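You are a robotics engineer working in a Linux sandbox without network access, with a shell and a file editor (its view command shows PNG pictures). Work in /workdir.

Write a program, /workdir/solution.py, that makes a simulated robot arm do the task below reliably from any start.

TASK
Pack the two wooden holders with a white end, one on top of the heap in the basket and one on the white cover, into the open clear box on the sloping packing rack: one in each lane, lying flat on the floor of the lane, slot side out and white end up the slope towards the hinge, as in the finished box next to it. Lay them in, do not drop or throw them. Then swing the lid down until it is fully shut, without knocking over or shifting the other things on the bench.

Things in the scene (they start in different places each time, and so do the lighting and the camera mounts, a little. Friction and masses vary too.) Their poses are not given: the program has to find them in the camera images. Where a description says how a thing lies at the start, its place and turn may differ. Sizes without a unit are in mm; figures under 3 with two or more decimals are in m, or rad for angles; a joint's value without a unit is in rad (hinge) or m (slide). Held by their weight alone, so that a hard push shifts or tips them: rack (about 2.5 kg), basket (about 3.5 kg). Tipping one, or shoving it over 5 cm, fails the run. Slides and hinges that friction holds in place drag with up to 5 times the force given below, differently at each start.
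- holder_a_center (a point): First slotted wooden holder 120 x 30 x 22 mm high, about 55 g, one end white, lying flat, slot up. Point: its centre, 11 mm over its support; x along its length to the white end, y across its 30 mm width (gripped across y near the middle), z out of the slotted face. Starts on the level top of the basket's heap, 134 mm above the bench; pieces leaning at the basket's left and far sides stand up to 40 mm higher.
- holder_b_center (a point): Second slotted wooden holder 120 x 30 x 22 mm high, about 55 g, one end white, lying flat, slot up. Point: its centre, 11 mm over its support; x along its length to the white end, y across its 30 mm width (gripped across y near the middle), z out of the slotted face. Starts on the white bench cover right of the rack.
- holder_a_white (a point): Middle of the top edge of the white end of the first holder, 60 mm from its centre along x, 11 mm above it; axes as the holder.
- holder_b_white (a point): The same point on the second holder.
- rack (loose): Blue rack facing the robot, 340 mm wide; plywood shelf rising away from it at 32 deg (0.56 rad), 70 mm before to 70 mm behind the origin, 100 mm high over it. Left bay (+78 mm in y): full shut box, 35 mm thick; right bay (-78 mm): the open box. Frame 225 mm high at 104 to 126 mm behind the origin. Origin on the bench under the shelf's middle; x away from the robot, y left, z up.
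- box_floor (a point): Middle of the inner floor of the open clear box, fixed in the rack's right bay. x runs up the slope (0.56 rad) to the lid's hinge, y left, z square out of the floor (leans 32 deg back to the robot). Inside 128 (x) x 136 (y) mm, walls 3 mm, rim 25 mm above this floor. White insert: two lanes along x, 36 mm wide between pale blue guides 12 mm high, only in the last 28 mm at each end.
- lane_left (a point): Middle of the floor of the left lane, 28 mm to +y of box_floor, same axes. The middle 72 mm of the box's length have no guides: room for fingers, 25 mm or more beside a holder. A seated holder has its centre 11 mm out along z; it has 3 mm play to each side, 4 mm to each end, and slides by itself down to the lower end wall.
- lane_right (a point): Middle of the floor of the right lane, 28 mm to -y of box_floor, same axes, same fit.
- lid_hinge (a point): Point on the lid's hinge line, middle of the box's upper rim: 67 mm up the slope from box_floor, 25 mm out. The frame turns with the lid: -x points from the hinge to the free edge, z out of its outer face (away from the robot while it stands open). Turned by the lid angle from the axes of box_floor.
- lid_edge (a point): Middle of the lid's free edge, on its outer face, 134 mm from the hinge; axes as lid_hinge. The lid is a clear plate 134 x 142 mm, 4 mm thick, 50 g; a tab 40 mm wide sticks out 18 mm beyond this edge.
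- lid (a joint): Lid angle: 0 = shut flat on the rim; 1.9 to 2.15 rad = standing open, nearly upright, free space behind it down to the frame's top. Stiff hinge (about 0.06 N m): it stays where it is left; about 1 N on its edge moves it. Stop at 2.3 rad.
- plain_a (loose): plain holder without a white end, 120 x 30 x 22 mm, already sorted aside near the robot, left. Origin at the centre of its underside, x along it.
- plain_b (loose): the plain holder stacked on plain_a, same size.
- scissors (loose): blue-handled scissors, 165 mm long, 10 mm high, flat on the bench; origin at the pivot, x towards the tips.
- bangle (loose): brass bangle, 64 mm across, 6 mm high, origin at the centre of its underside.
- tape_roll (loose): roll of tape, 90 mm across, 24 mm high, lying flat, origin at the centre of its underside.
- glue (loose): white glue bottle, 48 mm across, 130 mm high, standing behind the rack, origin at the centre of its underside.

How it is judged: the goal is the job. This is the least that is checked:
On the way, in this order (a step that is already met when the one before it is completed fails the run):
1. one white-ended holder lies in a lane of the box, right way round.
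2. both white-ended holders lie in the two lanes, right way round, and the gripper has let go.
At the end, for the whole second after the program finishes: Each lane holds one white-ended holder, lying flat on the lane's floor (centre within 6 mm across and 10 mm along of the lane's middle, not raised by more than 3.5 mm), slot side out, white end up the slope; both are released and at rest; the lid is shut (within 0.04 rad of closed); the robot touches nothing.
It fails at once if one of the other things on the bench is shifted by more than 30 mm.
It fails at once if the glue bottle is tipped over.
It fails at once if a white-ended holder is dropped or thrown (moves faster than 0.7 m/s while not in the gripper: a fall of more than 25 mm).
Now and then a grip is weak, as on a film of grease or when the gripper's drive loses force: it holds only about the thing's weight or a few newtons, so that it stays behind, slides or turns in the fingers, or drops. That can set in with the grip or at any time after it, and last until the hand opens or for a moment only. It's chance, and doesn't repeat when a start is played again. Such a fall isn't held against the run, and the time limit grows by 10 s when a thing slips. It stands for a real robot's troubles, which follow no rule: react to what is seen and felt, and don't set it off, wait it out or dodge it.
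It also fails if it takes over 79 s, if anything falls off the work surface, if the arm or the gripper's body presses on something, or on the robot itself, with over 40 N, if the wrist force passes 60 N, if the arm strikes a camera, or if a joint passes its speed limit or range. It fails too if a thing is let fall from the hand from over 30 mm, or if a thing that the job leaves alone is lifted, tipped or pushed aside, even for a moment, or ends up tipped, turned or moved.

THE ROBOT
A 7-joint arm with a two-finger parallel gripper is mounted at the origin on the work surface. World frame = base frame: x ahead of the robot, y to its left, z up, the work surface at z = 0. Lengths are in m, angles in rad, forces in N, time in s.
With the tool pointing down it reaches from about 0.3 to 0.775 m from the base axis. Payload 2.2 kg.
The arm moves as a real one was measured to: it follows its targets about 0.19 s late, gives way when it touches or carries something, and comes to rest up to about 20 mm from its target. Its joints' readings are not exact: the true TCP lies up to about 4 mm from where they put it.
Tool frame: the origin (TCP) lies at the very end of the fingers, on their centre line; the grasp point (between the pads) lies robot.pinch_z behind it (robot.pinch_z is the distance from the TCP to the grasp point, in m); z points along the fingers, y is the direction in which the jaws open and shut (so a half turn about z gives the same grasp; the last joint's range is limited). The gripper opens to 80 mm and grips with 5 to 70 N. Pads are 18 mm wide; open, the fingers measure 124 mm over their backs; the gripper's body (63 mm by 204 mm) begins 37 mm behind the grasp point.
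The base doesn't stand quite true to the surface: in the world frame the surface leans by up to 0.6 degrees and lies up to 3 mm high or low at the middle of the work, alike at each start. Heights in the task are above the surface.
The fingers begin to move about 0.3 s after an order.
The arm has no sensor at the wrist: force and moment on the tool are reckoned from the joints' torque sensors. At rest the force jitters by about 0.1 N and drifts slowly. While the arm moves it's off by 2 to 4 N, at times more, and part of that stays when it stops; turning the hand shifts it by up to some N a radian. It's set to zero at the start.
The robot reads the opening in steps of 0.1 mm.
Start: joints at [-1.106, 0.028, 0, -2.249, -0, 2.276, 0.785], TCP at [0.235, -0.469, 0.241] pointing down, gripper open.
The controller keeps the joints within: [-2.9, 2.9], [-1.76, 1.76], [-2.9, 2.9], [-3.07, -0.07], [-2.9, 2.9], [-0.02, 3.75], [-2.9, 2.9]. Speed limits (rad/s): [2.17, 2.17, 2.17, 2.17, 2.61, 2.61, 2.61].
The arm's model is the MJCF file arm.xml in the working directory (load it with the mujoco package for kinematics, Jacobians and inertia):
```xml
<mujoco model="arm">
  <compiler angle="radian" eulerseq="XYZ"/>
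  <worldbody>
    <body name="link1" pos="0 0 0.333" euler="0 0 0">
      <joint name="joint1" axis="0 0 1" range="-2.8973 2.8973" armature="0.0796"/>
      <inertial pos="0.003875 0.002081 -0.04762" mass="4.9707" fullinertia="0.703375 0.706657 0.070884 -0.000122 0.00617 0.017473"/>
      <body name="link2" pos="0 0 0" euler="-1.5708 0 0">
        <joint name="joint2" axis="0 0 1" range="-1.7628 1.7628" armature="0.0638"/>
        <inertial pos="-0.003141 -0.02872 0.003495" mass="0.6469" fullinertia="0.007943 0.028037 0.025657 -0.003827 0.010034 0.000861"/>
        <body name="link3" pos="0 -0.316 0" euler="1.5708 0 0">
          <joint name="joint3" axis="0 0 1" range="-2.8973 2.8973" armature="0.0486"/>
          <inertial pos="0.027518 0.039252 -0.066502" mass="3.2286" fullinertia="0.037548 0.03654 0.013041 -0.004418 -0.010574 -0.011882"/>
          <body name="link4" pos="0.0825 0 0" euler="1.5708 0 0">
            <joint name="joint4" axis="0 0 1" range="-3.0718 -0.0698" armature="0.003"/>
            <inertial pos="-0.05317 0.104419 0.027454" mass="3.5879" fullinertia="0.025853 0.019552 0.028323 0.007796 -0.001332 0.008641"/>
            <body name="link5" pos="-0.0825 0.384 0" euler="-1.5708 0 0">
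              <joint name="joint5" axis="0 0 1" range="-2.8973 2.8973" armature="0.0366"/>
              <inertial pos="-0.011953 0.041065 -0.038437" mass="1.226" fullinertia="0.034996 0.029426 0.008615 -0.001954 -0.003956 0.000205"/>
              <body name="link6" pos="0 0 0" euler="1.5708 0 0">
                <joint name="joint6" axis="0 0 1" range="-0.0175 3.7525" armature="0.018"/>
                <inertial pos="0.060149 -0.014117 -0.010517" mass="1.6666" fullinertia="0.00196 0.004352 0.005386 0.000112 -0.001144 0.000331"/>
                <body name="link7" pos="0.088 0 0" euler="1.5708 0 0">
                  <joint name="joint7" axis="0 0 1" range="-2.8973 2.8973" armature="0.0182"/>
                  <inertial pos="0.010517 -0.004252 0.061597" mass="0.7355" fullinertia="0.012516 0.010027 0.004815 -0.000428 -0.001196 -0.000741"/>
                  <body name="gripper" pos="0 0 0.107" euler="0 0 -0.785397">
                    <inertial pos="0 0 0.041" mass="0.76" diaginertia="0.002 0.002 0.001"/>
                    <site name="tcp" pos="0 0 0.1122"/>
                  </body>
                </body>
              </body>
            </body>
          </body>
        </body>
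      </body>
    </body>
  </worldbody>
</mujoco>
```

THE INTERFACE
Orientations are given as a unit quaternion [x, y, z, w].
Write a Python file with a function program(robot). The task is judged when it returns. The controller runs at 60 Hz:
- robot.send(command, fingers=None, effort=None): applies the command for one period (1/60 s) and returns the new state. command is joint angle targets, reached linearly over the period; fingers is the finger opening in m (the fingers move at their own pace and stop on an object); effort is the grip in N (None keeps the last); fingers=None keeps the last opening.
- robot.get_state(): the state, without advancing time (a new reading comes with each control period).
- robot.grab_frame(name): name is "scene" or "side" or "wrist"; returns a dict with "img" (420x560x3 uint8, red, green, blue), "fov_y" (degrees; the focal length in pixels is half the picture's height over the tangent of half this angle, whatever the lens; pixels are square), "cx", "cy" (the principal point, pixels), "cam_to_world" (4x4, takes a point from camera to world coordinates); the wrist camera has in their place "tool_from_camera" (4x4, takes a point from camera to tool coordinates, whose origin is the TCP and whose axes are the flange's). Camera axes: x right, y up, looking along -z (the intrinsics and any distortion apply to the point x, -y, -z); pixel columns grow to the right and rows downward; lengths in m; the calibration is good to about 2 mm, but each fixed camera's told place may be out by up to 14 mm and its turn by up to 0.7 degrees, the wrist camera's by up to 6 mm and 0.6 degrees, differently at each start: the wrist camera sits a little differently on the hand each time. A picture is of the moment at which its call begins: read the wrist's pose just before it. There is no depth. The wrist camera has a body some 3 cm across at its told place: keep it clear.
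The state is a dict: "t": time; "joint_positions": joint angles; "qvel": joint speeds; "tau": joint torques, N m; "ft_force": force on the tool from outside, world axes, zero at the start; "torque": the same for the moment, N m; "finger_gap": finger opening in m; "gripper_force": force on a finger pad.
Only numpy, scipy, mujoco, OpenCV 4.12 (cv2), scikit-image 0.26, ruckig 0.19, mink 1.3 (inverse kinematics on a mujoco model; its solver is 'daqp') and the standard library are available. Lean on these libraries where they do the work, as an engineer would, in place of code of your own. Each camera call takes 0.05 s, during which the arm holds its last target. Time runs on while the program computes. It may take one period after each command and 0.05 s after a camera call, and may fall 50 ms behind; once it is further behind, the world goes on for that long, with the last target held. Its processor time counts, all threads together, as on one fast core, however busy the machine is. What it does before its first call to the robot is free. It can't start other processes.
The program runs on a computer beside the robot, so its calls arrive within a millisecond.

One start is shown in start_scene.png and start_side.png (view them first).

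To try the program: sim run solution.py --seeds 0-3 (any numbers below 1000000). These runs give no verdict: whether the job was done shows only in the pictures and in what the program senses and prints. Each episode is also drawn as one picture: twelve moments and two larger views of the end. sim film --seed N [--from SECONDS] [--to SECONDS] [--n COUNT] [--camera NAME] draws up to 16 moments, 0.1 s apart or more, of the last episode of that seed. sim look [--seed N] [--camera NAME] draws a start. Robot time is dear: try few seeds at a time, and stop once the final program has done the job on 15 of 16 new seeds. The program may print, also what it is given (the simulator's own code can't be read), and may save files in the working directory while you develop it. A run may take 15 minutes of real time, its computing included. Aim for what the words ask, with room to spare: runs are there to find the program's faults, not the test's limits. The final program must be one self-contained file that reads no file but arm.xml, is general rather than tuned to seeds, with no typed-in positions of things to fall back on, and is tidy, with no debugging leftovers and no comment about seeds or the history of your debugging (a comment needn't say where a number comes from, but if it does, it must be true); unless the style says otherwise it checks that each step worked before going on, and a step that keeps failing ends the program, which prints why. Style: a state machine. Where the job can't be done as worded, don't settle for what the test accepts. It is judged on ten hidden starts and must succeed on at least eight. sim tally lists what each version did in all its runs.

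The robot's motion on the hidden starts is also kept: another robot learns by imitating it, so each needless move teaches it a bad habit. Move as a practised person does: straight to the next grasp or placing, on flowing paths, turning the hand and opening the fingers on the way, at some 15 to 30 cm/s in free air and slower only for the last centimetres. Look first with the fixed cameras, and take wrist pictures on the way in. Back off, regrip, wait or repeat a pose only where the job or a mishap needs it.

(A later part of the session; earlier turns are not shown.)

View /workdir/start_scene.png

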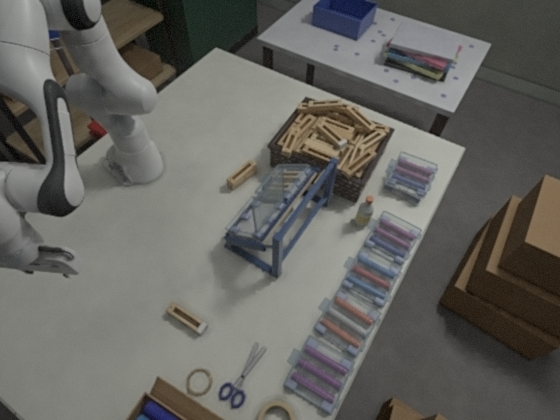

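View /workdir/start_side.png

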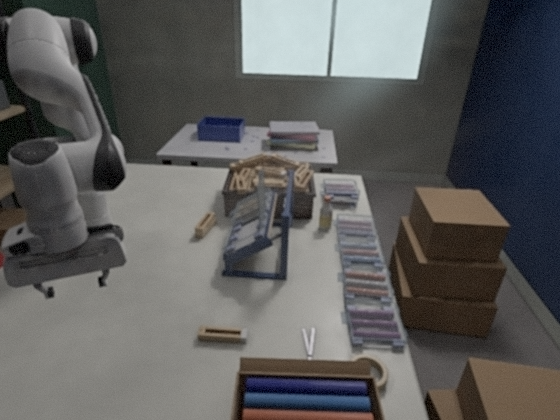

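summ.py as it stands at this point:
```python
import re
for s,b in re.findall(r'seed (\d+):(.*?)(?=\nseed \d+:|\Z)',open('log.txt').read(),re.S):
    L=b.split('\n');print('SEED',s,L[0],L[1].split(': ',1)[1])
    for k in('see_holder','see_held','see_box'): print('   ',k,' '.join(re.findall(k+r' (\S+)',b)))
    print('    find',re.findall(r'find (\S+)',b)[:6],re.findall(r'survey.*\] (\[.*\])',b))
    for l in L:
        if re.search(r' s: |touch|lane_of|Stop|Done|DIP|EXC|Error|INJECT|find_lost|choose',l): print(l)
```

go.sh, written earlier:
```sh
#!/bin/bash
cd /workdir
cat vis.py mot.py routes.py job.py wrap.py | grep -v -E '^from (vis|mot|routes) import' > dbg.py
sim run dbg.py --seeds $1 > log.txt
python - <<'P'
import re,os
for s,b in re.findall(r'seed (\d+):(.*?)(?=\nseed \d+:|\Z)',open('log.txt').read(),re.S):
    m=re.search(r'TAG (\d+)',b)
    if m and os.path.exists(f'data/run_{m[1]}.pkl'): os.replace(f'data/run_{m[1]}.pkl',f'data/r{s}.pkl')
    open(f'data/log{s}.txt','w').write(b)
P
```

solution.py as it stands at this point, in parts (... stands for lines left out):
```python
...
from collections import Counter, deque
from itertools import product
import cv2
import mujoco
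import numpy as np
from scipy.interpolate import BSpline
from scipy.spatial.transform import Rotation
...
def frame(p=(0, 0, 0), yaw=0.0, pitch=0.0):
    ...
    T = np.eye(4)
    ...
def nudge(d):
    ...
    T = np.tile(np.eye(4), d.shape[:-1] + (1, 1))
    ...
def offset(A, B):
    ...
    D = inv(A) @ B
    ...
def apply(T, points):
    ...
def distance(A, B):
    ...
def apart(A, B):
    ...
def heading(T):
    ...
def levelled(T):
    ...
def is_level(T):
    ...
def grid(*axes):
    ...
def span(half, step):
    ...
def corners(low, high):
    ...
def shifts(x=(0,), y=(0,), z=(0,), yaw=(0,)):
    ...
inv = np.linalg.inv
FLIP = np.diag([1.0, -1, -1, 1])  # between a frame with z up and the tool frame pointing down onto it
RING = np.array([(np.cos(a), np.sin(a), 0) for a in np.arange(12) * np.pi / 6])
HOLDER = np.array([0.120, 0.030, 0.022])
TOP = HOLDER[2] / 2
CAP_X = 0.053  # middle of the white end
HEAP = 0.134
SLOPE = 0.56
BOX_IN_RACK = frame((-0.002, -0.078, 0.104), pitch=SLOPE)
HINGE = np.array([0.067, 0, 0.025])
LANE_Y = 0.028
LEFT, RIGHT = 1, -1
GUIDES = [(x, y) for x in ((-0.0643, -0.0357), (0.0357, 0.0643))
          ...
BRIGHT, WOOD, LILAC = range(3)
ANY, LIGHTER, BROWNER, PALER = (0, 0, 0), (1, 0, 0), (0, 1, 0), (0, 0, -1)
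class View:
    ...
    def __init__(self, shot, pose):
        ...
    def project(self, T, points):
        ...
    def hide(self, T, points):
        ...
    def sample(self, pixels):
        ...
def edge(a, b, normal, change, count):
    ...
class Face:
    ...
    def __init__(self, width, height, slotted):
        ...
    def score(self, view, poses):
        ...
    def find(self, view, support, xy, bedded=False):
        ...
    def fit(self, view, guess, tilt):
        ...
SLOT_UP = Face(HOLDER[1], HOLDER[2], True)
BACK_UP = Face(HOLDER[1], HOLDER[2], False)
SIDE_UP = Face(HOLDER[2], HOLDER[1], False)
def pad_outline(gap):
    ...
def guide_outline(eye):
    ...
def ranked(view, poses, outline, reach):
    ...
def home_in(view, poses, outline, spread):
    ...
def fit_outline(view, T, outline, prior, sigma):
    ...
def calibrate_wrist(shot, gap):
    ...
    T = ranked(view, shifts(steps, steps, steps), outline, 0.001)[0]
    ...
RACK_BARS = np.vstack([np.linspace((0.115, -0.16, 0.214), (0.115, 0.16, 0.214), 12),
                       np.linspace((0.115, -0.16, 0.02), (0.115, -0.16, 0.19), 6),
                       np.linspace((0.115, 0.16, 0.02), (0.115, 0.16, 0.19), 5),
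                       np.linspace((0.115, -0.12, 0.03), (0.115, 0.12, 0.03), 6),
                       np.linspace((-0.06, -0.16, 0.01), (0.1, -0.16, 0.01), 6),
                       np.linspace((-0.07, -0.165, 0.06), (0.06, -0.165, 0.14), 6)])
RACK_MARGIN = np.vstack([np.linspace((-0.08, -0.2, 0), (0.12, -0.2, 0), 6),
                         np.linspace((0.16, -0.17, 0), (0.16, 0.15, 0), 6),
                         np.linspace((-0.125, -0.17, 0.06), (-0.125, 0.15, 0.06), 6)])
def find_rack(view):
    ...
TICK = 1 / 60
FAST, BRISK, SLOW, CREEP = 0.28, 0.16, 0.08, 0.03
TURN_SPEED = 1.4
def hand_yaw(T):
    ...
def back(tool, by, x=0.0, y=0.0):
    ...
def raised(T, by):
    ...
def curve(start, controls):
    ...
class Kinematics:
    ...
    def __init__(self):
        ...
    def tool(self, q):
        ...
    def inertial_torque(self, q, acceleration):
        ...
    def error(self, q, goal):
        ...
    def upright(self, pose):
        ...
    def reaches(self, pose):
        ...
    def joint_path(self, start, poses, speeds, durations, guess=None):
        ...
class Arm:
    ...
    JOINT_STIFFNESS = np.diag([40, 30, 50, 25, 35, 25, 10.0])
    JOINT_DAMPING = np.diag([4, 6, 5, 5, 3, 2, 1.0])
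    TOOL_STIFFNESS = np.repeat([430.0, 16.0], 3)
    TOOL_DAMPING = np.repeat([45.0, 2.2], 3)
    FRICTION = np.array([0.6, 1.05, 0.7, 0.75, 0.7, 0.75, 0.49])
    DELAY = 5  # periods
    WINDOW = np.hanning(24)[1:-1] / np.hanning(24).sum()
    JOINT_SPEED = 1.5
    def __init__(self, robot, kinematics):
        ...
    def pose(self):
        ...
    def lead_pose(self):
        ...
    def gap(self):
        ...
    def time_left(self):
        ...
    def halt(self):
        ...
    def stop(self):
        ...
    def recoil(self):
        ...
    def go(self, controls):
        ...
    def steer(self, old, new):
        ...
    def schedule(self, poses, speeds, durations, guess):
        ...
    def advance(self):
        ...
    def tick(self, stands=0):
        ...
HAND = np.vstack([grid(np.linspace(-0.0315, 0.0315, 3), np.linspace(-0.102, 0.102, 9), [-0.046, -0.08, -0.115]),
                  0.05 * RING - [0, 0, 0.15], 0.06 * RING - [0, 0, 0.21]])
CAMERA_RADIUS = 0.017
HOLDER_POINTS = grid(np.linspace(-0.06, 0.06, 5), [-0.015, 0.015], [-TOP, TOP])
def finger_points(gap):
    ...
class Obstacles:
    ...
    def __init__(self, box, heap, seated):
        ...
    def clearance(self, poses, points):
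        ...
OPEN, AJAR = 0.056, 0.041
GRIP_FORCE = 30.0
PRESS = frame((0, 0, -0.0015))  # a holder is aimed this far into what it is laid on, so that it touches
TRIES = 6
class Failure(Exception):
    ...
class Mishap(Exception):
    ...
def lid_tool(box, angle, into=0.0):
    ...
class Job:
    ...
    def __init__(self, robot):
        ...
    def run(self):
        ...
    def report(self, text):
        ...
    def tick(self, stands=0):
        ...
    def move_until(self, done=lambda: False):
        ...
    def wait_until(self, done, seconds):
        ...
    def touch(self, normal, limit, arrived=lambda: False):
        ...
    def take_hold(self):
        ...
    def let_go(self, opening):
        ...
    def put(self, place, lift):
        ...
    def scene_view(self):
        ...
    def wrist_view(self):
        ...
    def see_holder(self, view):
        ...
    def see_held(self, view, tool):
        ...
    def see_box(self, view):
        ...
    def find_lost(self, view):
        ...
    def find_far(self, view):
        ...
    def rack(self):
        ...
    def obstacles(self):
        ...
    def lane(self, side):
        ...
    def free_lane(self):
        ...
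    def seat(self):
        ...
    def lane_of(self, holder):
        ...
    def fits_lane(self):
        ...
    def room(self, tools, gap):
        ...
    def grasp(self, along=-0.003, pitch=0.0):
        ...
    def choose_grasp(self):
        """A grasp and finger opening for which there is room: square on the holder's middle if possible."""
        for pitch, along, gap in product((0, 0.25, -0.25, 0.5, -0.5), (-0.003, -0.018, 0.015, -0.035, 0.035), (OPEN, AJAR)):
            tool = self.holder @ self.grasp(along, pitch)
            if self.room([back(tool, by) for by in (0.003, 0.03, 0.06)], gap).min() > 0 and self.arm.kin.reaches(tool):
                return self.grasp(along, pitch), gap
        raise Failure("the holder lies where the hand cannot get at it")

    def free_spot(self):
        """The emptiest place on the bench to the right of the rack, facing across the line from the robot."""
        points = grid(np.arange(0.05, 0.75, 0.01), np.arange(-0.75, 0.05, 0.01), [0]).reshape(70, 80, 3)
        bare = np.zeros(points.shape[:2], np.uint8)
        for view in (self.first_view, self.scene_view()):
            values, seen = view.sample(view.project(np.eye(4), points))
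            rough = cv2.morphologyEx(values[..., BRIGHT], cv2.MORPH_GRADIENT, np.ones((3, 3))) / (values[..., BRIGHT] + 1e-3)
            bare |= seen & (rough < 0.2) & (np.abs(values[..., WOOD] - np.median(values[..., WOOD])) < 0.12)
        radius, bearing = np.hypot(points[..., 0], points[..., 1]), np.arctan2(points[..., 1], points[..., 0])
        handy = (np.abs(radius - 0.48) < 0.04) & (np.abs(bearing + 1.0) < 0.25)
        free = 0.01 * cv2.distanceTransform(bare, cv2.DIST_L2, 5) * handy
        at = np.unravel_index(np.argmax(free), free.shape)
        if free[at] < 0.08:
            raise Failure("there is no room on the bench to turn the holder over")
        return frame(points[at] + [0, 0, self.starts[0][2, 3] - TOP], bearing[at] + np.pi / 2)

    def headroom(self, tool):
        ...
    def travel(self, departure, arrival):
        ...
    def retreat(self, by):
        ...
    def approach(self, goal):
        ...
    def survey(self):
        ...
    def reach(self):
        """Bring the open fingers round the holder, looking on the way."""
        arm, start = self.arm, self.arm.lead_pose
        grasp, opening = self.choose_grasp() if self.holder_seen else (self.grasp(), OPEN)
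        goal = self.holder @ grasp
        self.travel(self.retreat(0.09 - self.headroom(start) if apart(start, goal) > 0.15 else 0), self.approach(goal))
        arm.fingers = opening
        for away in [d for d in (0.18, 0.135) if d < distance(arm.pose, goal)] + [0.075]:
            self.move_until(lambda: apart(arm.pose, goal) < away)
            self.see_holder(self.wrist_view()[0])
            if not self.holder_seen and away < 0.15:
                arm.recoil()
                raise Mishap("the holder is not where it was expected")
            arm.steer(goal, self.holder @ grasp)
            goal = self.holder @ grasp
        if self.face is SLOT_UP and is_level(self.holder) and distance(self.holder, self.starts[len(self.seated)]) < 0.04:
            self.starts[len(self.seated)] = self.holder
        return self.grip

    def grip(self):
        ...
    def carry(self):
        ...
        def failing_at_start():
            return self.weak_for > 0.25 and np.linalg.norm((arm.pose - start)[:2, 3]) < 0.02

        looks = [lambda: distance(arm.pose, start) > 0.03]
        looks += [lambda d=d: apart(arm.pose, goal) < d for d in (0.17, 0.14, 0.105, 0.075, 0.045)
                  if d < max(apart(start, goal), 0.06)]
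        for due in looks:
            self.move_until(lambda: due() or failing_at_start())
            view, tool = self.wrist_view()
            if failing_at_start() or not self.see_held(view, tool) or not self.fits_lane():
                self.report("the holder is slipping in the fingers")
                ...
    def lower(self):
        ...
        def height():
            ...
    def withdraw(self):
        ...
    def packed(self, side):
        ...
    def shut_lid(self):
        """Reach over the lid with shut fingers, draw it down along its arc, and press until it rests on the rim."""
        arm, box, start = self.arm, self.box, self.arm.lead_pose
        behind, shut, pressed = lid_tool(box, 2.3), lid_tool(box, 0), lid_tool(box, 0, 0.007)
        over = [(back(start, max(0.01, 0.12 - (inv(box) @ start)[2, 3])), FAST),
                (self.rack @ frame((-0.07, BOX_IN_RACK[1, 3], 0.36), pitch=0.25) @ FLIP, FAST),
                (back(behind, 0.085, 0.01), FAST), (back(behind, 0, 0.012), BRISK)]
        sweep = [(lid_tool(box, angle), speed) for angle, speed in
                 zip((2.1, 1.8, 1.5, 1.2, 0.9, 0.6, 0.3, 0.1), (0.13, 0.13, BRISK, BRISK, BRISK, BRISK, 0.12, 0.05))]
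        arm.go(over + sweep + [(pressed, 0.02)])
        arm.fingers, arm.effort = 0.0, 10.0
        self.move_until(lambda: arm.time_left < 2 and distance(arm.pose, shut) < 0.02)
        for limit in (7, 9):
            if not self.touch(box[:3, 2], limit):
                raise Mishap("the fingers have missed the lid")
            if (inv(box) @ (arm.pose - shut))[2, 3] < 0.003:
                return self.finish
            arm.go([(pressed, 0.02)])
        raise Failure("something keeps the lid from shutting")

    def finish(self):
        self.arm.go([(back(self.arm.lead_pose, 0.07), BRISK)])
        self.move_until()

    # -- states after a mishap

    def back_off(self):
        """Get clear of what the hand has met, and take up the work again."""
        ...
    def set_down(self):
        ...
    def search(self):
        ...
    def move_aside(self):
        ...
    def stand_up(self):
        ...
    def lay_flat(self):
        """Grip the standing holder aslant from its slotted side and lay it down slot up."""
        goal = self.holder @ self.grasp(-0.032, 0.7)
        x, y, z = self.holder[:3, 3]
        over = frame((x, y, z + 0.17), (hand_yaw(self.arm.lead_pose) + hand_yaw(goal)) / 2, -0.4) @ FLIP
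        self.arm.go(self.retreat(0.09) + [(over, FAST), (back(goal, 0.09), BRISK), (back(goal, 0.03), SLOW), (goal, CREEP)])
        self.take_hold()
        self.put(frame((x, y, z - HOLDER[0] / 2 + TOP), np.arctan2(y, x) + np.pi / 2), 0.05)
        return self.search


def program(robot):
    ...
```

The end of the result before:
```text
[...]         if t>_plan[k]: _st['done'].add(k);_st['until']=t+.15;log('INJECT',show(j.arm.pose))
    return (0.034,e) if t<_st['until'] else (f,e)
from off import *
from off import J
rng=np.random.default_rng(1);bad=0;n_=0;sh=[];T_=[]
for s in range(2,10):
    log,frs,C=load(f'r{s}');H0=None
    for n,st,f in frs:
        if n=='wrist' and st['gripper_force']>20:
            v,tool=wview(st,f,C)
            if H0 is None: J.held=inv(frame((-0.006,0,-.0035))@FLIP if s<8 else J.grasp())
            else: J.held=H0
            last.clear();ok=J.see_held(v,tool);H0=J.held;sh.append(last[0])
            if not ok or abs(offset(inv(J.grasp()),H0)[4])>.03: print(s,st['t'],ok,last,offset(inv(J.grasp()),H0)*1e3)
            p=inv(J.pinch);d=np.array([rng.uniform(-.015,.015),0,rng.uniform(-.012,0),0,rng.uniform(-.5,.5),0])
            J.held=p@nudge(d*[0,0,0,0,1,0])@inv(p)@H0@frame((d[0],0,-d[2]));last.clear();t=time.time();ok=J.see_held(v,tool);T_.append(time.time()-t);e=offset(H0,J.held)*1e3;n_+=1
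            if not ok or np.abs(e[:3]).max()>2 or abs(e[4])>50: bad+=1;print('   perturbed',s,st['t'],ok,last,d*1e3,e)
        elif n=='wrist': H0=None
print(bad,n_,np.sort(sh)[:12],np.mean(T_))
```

```bash
cd /workdir && python - <<'P'
s=open('solution.py').read()
def rep(a,b):
    global s
    assert s.count(a)==1,a
    s=s.replace(a,b)
rep('''        for pitch, along, gap in product((0, 0.25, -0.25, 0.5, -0.5), (-0.003, -0.018, 0.015, -0.035, 0.035), (OPEN, AJAR)):
''','''        pitches, places = (0, 0.25, -0.25, 0.5, -0.5), (-0.003, -0.018, 0.015, -0.035, 0.035)
        for pitch, along, gap in product(pitches, places, (OPEN, AJAR)):
''')
rep('''            rough = cv2.morphologyEx(values[..., BRIGHT], cv2.MORPH_GRADIENT, np.ones((3, 3))) / (values[..., BRIGHT] + 1e-3)
            bare |= seen & (rough < 0.2) & (np.abs(values[..., WOOD] - np.median(values[..., WOOD])) < 0.12)
''','''            bright, tint = values[..., BRIGHT], values[..., WOOD]
            rough = cv2.morphologyEx(bright, cv2.MORPH_GRADIENT, np.ones((3, 3))) / (bright + 1e-3)
            bare |= seen & (rough < 0.2) & (np.abs(tint - np.median(tint)) < 0.12)
''')
rep('''        if self.face is SLOT_UP and is_level(self.holder) and distance(self.holder, self.starts[len(self.seated)]) < 0.04:
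            self.starts[len(self.seated)] = self.holder
''','''        turn = len(self.seated)
        if self.face is SLOT_UP and is_level(self.holder) and distance(self.holder, self.starts[turn]) < 0.04:
            self.starts[turn] = self.holder
''')
rep('''        self.arm.go(self.retreat(0.09) + [(over, FAST), (back(goal, 0.09), BRISK), (back(goal, 0.03), SLOW), (goal, CREEP)])
''','''        arrival = [(back(goal, 0.09), BRISK), (back(goal, 0.03), SLOW), (goal, CREEP)]
        self.arm.go(self.retreat(0.09) + [(over, FAST)] + arrival)
''')
rep('''            if failing_at_start() or not self.see_held(view, tool) or not self.fits_lane():
''','''            recognised = self.see_held(view, tool) or self.see_held(*self.wrist_view())
            if failing_at_start() or not recognised or not self.fits_lane():
''')
open('solution.py','w').write(s)
P
awk 'length>120{print FNR": "length}' solution.py
python - <<'P'
import ast,re,collections
src=open('/workdir/solution.py').read();t=ast.parse(src)
names=set()
for n in ast.walk(t):
    if isinstance(n,(ast.FunctionDef,ast.ClassDef)): names.add(n.name)
    if isinstance(n,ast.Name) and isinstance(n.ctx,ast.Store): names.add(n.id)
    if isinstance(n,ast.Attribute) and isinstance(n.ctx,ast.Store): names.add(n.attr)
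    if isinstance(n,ast.arg): names.add(n.arg)
print([n for n in names if len(re.findall(r'\b'+n+r'\b',src))<2])
P
./go.sh 10,13 inj.py; python summ.py | cut -c1-200
```

```text
['program']
SEED 10  ran (56.65 s, 0.8 s of it while the program computed) {'wrist_N': 24.28, 'joint_speed': 0.66}
    see_holder 0.98/0.98 0.96/0.96 0.99/0.99 1.00/1.00 1.00/1.00 0.89/0.89 0.94/0.94 0.94/0.87 0.96/0.96 0.94/0.94 0.98/0.98 0.96/0.96 1.00/1.00
    see_held 0.98/0.57 0.89/0.51 0.87/0.50 0.95/0.55 0.18/0.13 0.94/0.55 0.84/0.49 0.84/0.49 0.93/0.53 0.92/0.52 0.92/0.52 0.98/0.57 0.88/0.49 0.98/0.55 0.36/0.33 0.34/0.16 0.94/0.55 0.90/0.52 0.98/0.
    see_box 0.82/0.56 0.88/0.67 0.84/0.57 0.88/0.72 0.86/0.66 0.82/0.43 0.83/0.42 0.74/0.30 0.71/0.71 0.80/0.76 0.82/0.37 0.86/0.71 0.89/0.65 0.79/0.46 0.75/0.41
    find ['0.840', '0.654', '0.896', '0.497', '0.564', '0.360'] ['[ 5.1  2.4 -1.6]']
    4.58 INJECT [ 472.6 -152.2  203.2  -87.4 -426.4 3095.9]
    5.2 s: the holder has slipped out of the fingers
    6.03    find_lost False 0.39/0.27 [ 412.8 -387.8   12.4 -256.4    2.3   -0.2] True 0.030
    7.48    find_lost True 1.00/1.00 [ 402.5  -24.8   18.6 -586.1    0.     0. ] False 0.022
    7.48    choose_grasp [ -3.    0.  -10.8   0.    0.    0. ] 0.056
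    13.77    touch False held-lane [-303.9 -295.3   65.6  183.6  536.6  645.2]
    21.27    touch True held-lane [-277.7 -295.1  105.4  530.3 1955.3 -953.6]
    28.03    touch False held-lane [-304.8 -295.6   61.   185.8  538.9  650.8]
    29.35    find_lost True 0.95/0.95 [ 260.7 -361.2   11.4  618.1    0.4    0.1] True 0.030
    29.35    lane_of None 0.95/0.95 [-304.7 -296.4   64.   183.8  539.5  641.2]
    29.35    choose_grasp [-3.   0.  -6.8  0.   0.   0. ] 0.056
    34.87    touch False held-lane [ 0.3 -0.5  1.  -0.3 -0.2  0.5]
    35.92    lane_of -1 0.99/0.99 [-3.3 -0.6  0.2  2.  -4.1 -0.6]
    41.18 INJECT [  485.5    92.6   226.6    56.2  -421.9 -3127.1]
    41.7 s: the holder is slipping in the fingers
    41.8 s: the holder has slipped out of the fingers
    42.81    find_lost False 0.11/0.02 [479.7 378.8 150.3 381.4  -0.3   0. ] True 0.030
    44.15    find_lost True 0.65/0.47 [ 372.4  -26.8   15.3 -202.6    0.4    0. ] True 0.030
    44.15    lane_of None 0.65/0.47 [-219.5  -14.8   15.2  -44.4  559.3 -157.4]
    44.15    choose_grasp [-3.   0.  -6.8  0.   0.   0. ] 0.056
    49.28    touch False held-lane [ 0.2  0.3  0.7 -0.3 -0.1  0.5]
    50.33    lane_of 1 0.99/0.93 [-3.2  0.3  0.5 -0.3  3.  -0.2]
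    54.35    touch True [-54.4   0.3  30.2]
    Done: both holders are packed and the lid is shut.
SEED 13  ran (25.65 s, 0.45 s of it while the program computed) {'wrist_N': 17.13, 'joint_speed': 0.68}
    see_holder 1.00/1.00 1.00/1.00 1.00/1.00 0.86/0.84 1.00/1.00 0.97/0.97 0.97/0.97 0.99/0.99 0.96/0.96
    see_held 0.79/0.46 0.85/0.47 0.87/0.49 0.92/0.52 0.95/0.54 0.90/0.51 0.98/0.56 0.97/0.54 0.88/0.50 0.90/0.51 0.88/0.50 0.90/0.51 0.92/0.52
    see_box 0.87/0.56 0.96/0.70 0.97/0.66 0.92/0.44 0.84/0.33 0.64/0.64 0.86/0.67 0.86/0.56 0.84/0.44 0.78/0.39
    find ['0.878', '0.671', '0.910', '0.915', '0.931', '0.648'] ['[ 2.  -4.6  3.7]']
    3.52 INJECT [  418.5  -314.4    85.6  -683.4    -3.1 -3140.8]
    4.1 s: the holder has slipped out of the fingers
    4.70    find_lost True 0.87/0.72 [ 426.1 -296.1   10.4 -834.1   -0.1    0. ] True 0.030
    4.70    lane_of None 0.87/0.72 [-181.  -187.6   -7.9 -255.8  520.  -889.4]
    4.70    choose_grasp [-3.   0.  -6.8  0.   0.   0. ] 0.056
    10.17    touch False held-lane [ 0.6  0.   0.9 -0.4 -0.5  1.3]
    11.20    lane_of -1 0.96/0.91 [-3.7 -0.2  0.2  2.  -5.4  1.3]
    17.35 INJECT [ 530.1  -48.6  166.8   77.  -562.4 3119. ]
    17.9 s: the holder has slipped out of the fingers
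    19.13    find_lost True 1.00/1.00 [ 560.9  -51.1  116.7   81.1 -558.4  -12.2] True 0.030
    19.13    lane_of 1 1.00/1.00 [ -1.   -2.6  -2.9 -10.5   2.6   2.7]
    23.35    touch True [-56.   -0.9  26.7]
    Done: both holders are packed and the lid is shut.
```

```bash
cd /workdir && grep -nE "see_box|see_held|INJECT|STATE" data/log13.txt | cut -c1-170 | tail -32; python - <<'P'
import pickle,numpy as np
for s in (10,13):
    log,frs,C=pickle.load(open(f'data/r{s}.pkl','rb'))
    t=np.array([l[1]['t'] for l in log]);F=np.array([l[1]['ft_force'] for l in log]);n=np.linalg.norm(F,axis=1)
    i=0
    while i<len(t):
        if n[i]>11:
            j=i
            while j<len(t) and n[j]>9:j+=1
            k=i+np.argmax(n[i:j]);print(s,round(t[i],2),round(t[j-1],2),F[k].round(1));i=j
        i+=1
P
grep STATE data/log10.txt | tr -s ' ' | tr '\n' ';'; sim tally | tail -3
```

```text
33:    7.50    see_held 0.85/0.47 [-1.   0.1 -0.4 -2.   0.2  1.8] 30.000
34:    8.62    see_held 0.87/0.49 [-0.8  0.2 -0.1 -2.  -0.1  1.6] 29.999
35:    8.62    see_box 0.87/0.56 [ 568.6  -77.9  108.9   77.1 -560.     0.9]
36:    8.77    see_held 0.92/0.52 [-0.8  0.2 -0.  -1.9 -0.2  0.5] 29.999
37:    8.77    see_box 0.96/0.70 [ 568.9  -78.   109.7   76.4 -559.7   -0.4]
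38:    8.97    see_held 0.95/0.54 [-0.8  0.2  0.3 -1.9 -0.3 -2.4] 30.001
39:    8.97    see_box 0.97/0.66 [ 569.1  -77.6  110.    75.  -559.7    0.2]
40:    9.18    see_held 0.90/0.51 [-0.8  0.2 -0.  -1.8 -0.4 -0.7] 30.000
41:    9.18    see_box 0.92/0.44 [ 569.2  -77.2  109.4   72.8 -560.2    1.2]
42:    9.45    see_held 0.98/0.56 [-0.8  0.2  0.  -1.8 -0.6 -0.8] 30.000
43:    9.45    see_box 0.84/0.33 [ 569.   -77.1  108.8   72.3 -560.4    0.1]
44:    9.45 STATE lower
46:    10.52 STATE withdraw
49:    11.20 STATE reach
55:    13.55 STATE grip
56:    14.60 STATE carry
58:    15.22    see_held 0.97/0.54 [-1.9  0.1 -1.3 -1.9 -0.6  2.6] 30.000
59:    16.77    see_held 0.88/0.50 [-1.7  0.2 -0.8 -2.   0.7  1.2] 30.000
60:    16.77    see_box 0.64/0.64 [ 569.   -77.1  108.8   72.3 -560.4    0.1]
61:    16.95    see_held 0.90/0.51 [-1.7  0.2 -0.8 -2.   0.8  0.4] 30.000
62:    16.95    see_box 0.86/0.67 [ 569.2  -76.5  110.9   75.9 -560.1   -2.7]
63:    17.15    see_held 0.88/0.50 [-1.7  0.2 -0.7 -2.   0.9 -0. ] 30.000
64:    17.15    see_box 0.86/0.56 [ 568.6  -76.1  111.1   77.4 -560.8   -0.7]
65:    17.33    see_held 0.90/0.51 [-1.7  0.1 -0.5 -2.1  1.7  0.6] 30.000
66:    17.33    see_box 0.84/0.44 [ 568.5  -76.2  110.4   77.1 -560.7    0.1]
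67:    17.35 INJECT [ 530.1  -48.6  166.8   77.  -562.4 3119. ]
68:    17.62    see_held 0.92/0.52 [-1.8  0.2 -0.8 -2.1  2.   0.7] 30.000
69:    17.62    see_box 0.78/0.39 [ 567.9  -76.   110.4   77.9 -561.    -0. ]
70:    17.62 STATE lower
72:    17.93 STATE search
79:    19.13 STATE shut_lid
82:    23.35 STATE finish
10 5.27 5.3 [ 13.  -13.9  40.5]
10 21.07 21.08 [-3.   0.3 13.5]
10 34.88 34.88 [-12.3   1.8  14.8]
10 49.28 49.28 [-9.7 -1.6 10.7]
10 54.33 54.37 [-7.6  0.8  9.9]
10 54.43 54.45 [-8.4  0.1  8.5]
13 17.97 17.97 [-12.7  -1.9  18.3]
13 18.0 18.05 [-15.7   1.   15.7]
13 23.33 23.37 [-6.9 -1.3  9.3]
13 23.45 23.45 [-3.5  1.  11.1]
 0.15 STATE reach; 1.52 STATE grip; 2.57 STATE carry; 5.18 STATE search; 7.48 STATE reach; 8.63 STATE grip; 9.77 STATE move_aside; 15.38 STATE stand_up; 21.62 STATE lay_flat; 28.38 STATE search; 29.35 STATE reach; 29.87 STATE grip; 31.12 STATE carry; 34.15 STATE lower; 35.22 STATE withdraw; 35.92 STATE reach; 38.18 STATE grip; 39.25 STATE carry; 41.77 STATE set_down; 41.78 STATE search; 44.15 STATE reach; 45.27 STATE grip; 46.30 STATE carry; 48.57 STATE lower; 49.63 STATE withdraw; 50.33 STATE shut_lid; 54.35 STATE finish;version 10, dbg.py: 6 runs, on seeds 20-25; peak wrist force 12 N, highest fall 0 mm, largest shift of a thing to be left alone 0 mm
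version 11, dbg.py: 2 runs, on seeds 10,13; peak wrist force 24 N, highest fall 112 mm, largest shift of a thing to be left alone 0 mm
The program as it stands hasn't run.
```

```bash
cd /workdir && python - <<'P'
s=open('solution.py').read()
a='''            arm.go([(pressed, 0.02)])
        raise Failure("something keeps the lid from shutting")
'''
b='''            arm.go([(pressed, 0.02)])
        self.finish()
        raise Failure("something keeps the lid from shutting")
'''
assert s.count(a)==1;s=s.replace(a,b)
a='''    def finish(self):
'''
b='''    def finish(self):
        """Lift the fingers off the lid."""
'''
assert s.count(a)==1;s=s.replace(a,b)
open('solution.py','w').write(s)
P
md5sum solution.py; sim run solution.py --seeds 100-103 | tee final1.txt
```

```text
fd8f6c3a0c6fd214f5d8bc9296f745d2  solution.py
seed 100: ran (21.8 s, 0.17 s of it while the program computed)
  peaks (forces smoothed over 0.04 s; joint_speed as a share of its limit): {'wrist_N': 11.86, 'joint_speed': 0.68}
  printed:
    Done: both holders are packed and the lid is shut.
seed 101: ran (21.62 s, 0.11 s of it while the program computed)
  peaks (forces smoothed over 0.04 s; joint_speed as a share of its limit): {'wrist_N': 11.8, 'joint_speed': 0.72}
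  printed:
    Done: both holders are packed and the lid is shut.
seed 102: ran (22.0 s, 0.17 s of it while the program computed)
  peaks (forces smoothed over 0.04 s; joint_speed as a share of its limit): {'wrist_N': 12.03, 'joint_speed': 0.63}
  printed:
    Done: both holders are packed and the lid is shut.
seed 103: ran (21.49 s, 0.11 s of it while the program computed)
  peaks (forces smoothed over 0.04 s; joint_speed as a share of its limit): {'wrist_N': 10.39, 'joint_speed': 0.68}
  printed:
    Done: both holders are packed and the lid is shut.
seed 100 drawn, picture: /workdir/pics/film_40_100.png
seed 101 drawn, picture: /workdir/pics/film_40_101.png
seed 102 drawn, picture: /workdir/pics/film_40_102.png
seed 103 drawn, picture: /workdir/pics/film_40_103.png
4 run
```

```bash
cd /workdir && cat > ends.py <<'P'
import sys,glob,cv2,numpy as np
rows=[]
for s in sys.argv[1:]:
    im=cv2.imread(sorted(glob.glob(f'pics/film_*_{s}.png'))[-1])
    r=np.hstack([im[:225,:300],im[450:675,900:]]);r=np.vstack([im[:225,:300],im[450:675,900:]])
    r=np.hstack([r,im[675:1125]]);r=cv2.resize(r,None,fx=.8,fy=.8,interpolation=cv2.INTER_AREA)
    cv2.putText(r,s,(250,345),0,.8,(0,0,255),2);rows.append(r)
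cv2.imwrite('pics/ends.png',np.vstack(rows))
P
python ends.py 100 101 102 103
```

View /workdir/pics/ends.png

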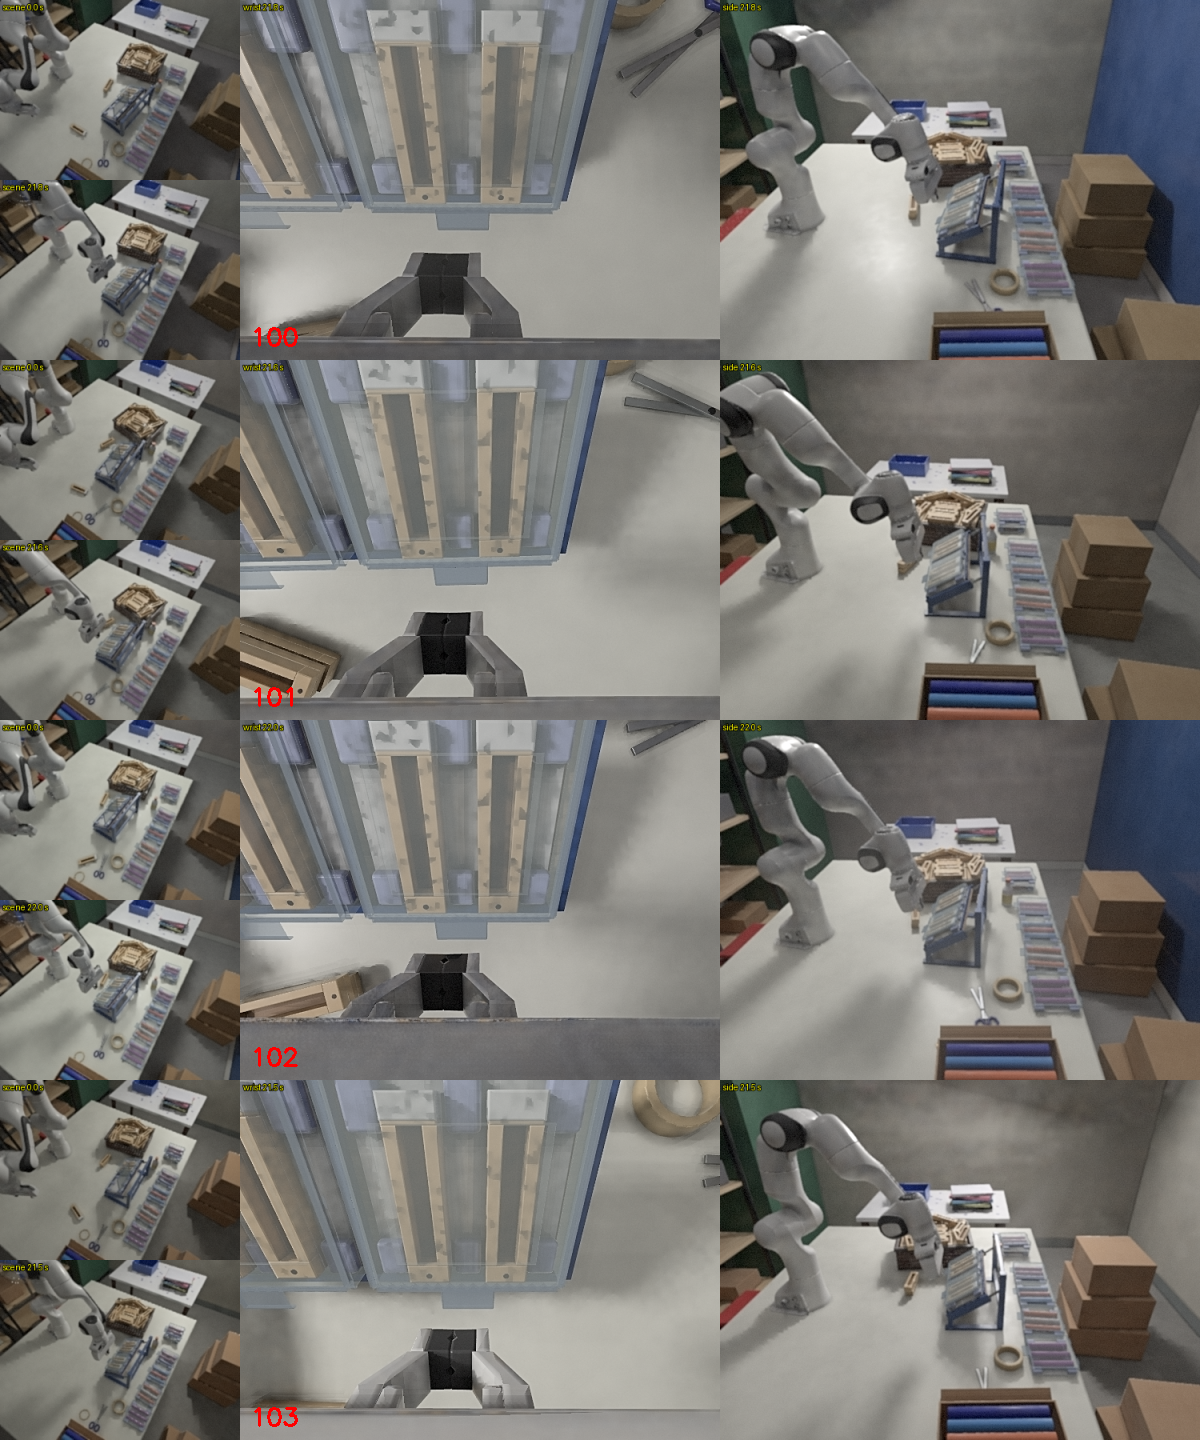

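```bash
cd /workdir && sim run solution.py --seeds 104-107 | tee final2.txt; python ends.py 104 105 106 107
```

View /workdir/pics/ends.png

```text
seed 104: ran (21.31 s, 0.11 s of it while the program computed)
  peaks (forces smoothed over 0.04 s; joint_speed as a share of its limit): {'wrist_N': 12.49, 'joint_speed': 0.66}
  printed:
    Done: both holders are packed and the lid is shut.
seed 105: ran (21.44 s, 0.09 s of it while the program computed)
  peaks (forces smoothed over 0.04 s; joint_speed as a share of its limit): {'wrist_N': 10.93, 'joint_speed': 0.68}
  printed:
    Done: both holders are packed and the lid is shut.
seed 106: ran (21.82 s, 0.08 s of it while the program computed)
  peaks (forces smoothed over 0.04 s; joint_speed as a share of its limit): {'wrist_N': 11.2, 'joint_speed': 0.68}
  printed:
    Done: both holders are packed and the lid is shut.
seed 107: ran (21.0 s, 0.08 s of it while the program computed)
  peaks (forces smoothed over 0.04 s; joint_speed as a share of its limit): {'wrist_N': 11.4, 'joint_speed': 0.63}
  printed:
    Done: both holders are packed and the lid is shut.
seed 104 drawn, picture: /workdir/pics/film_44_104.png
seed 105 drawn, picture: /workdir/pics/film_44_105.png
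seed 106 drawn, picture: /workdir/pics/film_44_106.png
seed 107 drawn, picture: /workdir/pics/film_44_107.png
4 run
```

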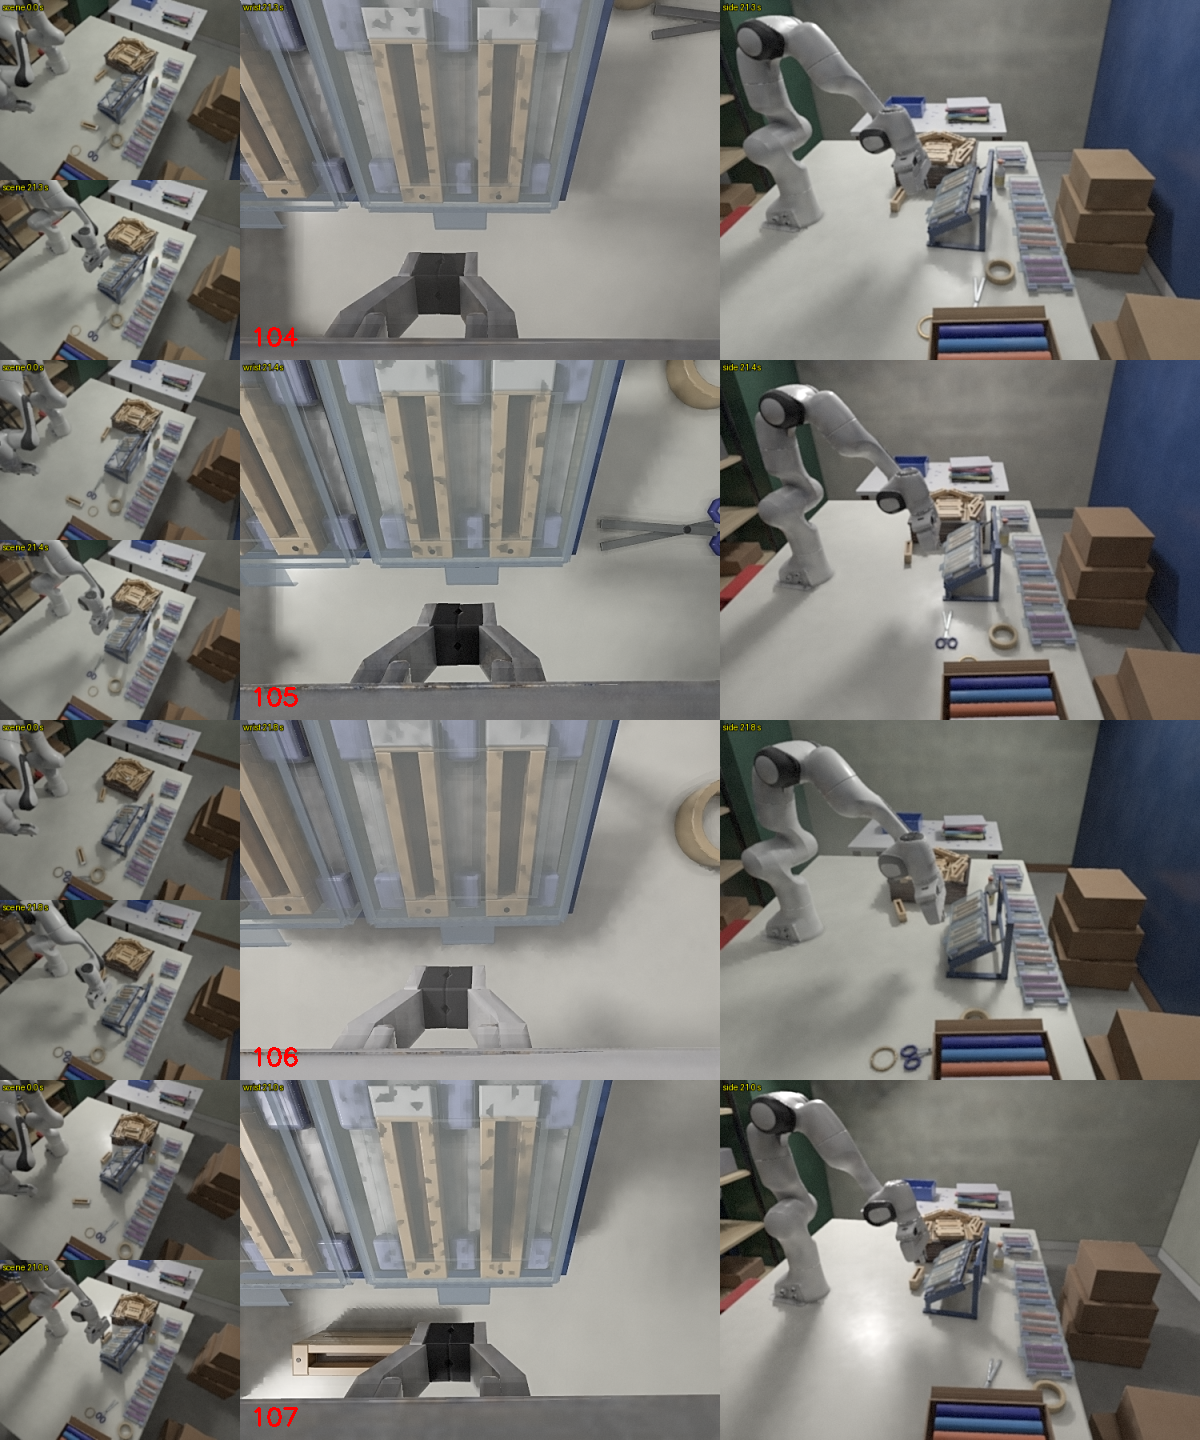

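```bash
cd /workdir && sim run solution.py --seeds 108-111 | tee final3.txt; python ends.py 108 109 110 111
```

View /workdir/pics/ends.png

```text
seed 108: ran (21.43 s, 0.1 s of it while the program computed)
  peaks (forces smoothed over 0.04 s; joint_speed as a share of its limit): {'wrist_N': 10.03, 'joint_speed': 0.68}
  printed:
    Done: both holders are packed and the lid is shut.
seed 109: ran (29.06 s, 0.33 s of it while the program computed)
  peaks (forces smoothed over 0.04 s; joint_speed as a share of its limit): {'wrist_N': 10.16, 'joint_speed': 0.63}
  printed:
    12.9 s: the holder is slipping in the fingers
    Done: both holders are packed and the lid is shut.
seed 110: ran (21.76 s, 0.11 s of it while the program computed)
  peaks (forces smoothed over 0.04 s; joint_speed as a share of its limit): {'wrist_N': 10.79, 'joint_speed': 0.68}
  printed:
    Done: both holders are packed and the lid is shut.
seed 111: ran (21.72 s, 0.11 s of it while the program computed)
  peaks (forces smoothed over 0.04 s; joint_speed as a share of its limit): {'wrist_N': 12.54, 'joint_speed': 0.69}
  printed:
    Done: both holders are packed and the lid is shut.
seed 108 drawn, picture: /workdir/pics/film_48_108.png
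seed 109 drawn, picture: /workdir/pics/film_48_109.png
seed 110 drawn, picture: /workdir/pics/film_48_110.png
seed 111 drawn, picture: /workdir/pics/film_48_111.png
4 run
```

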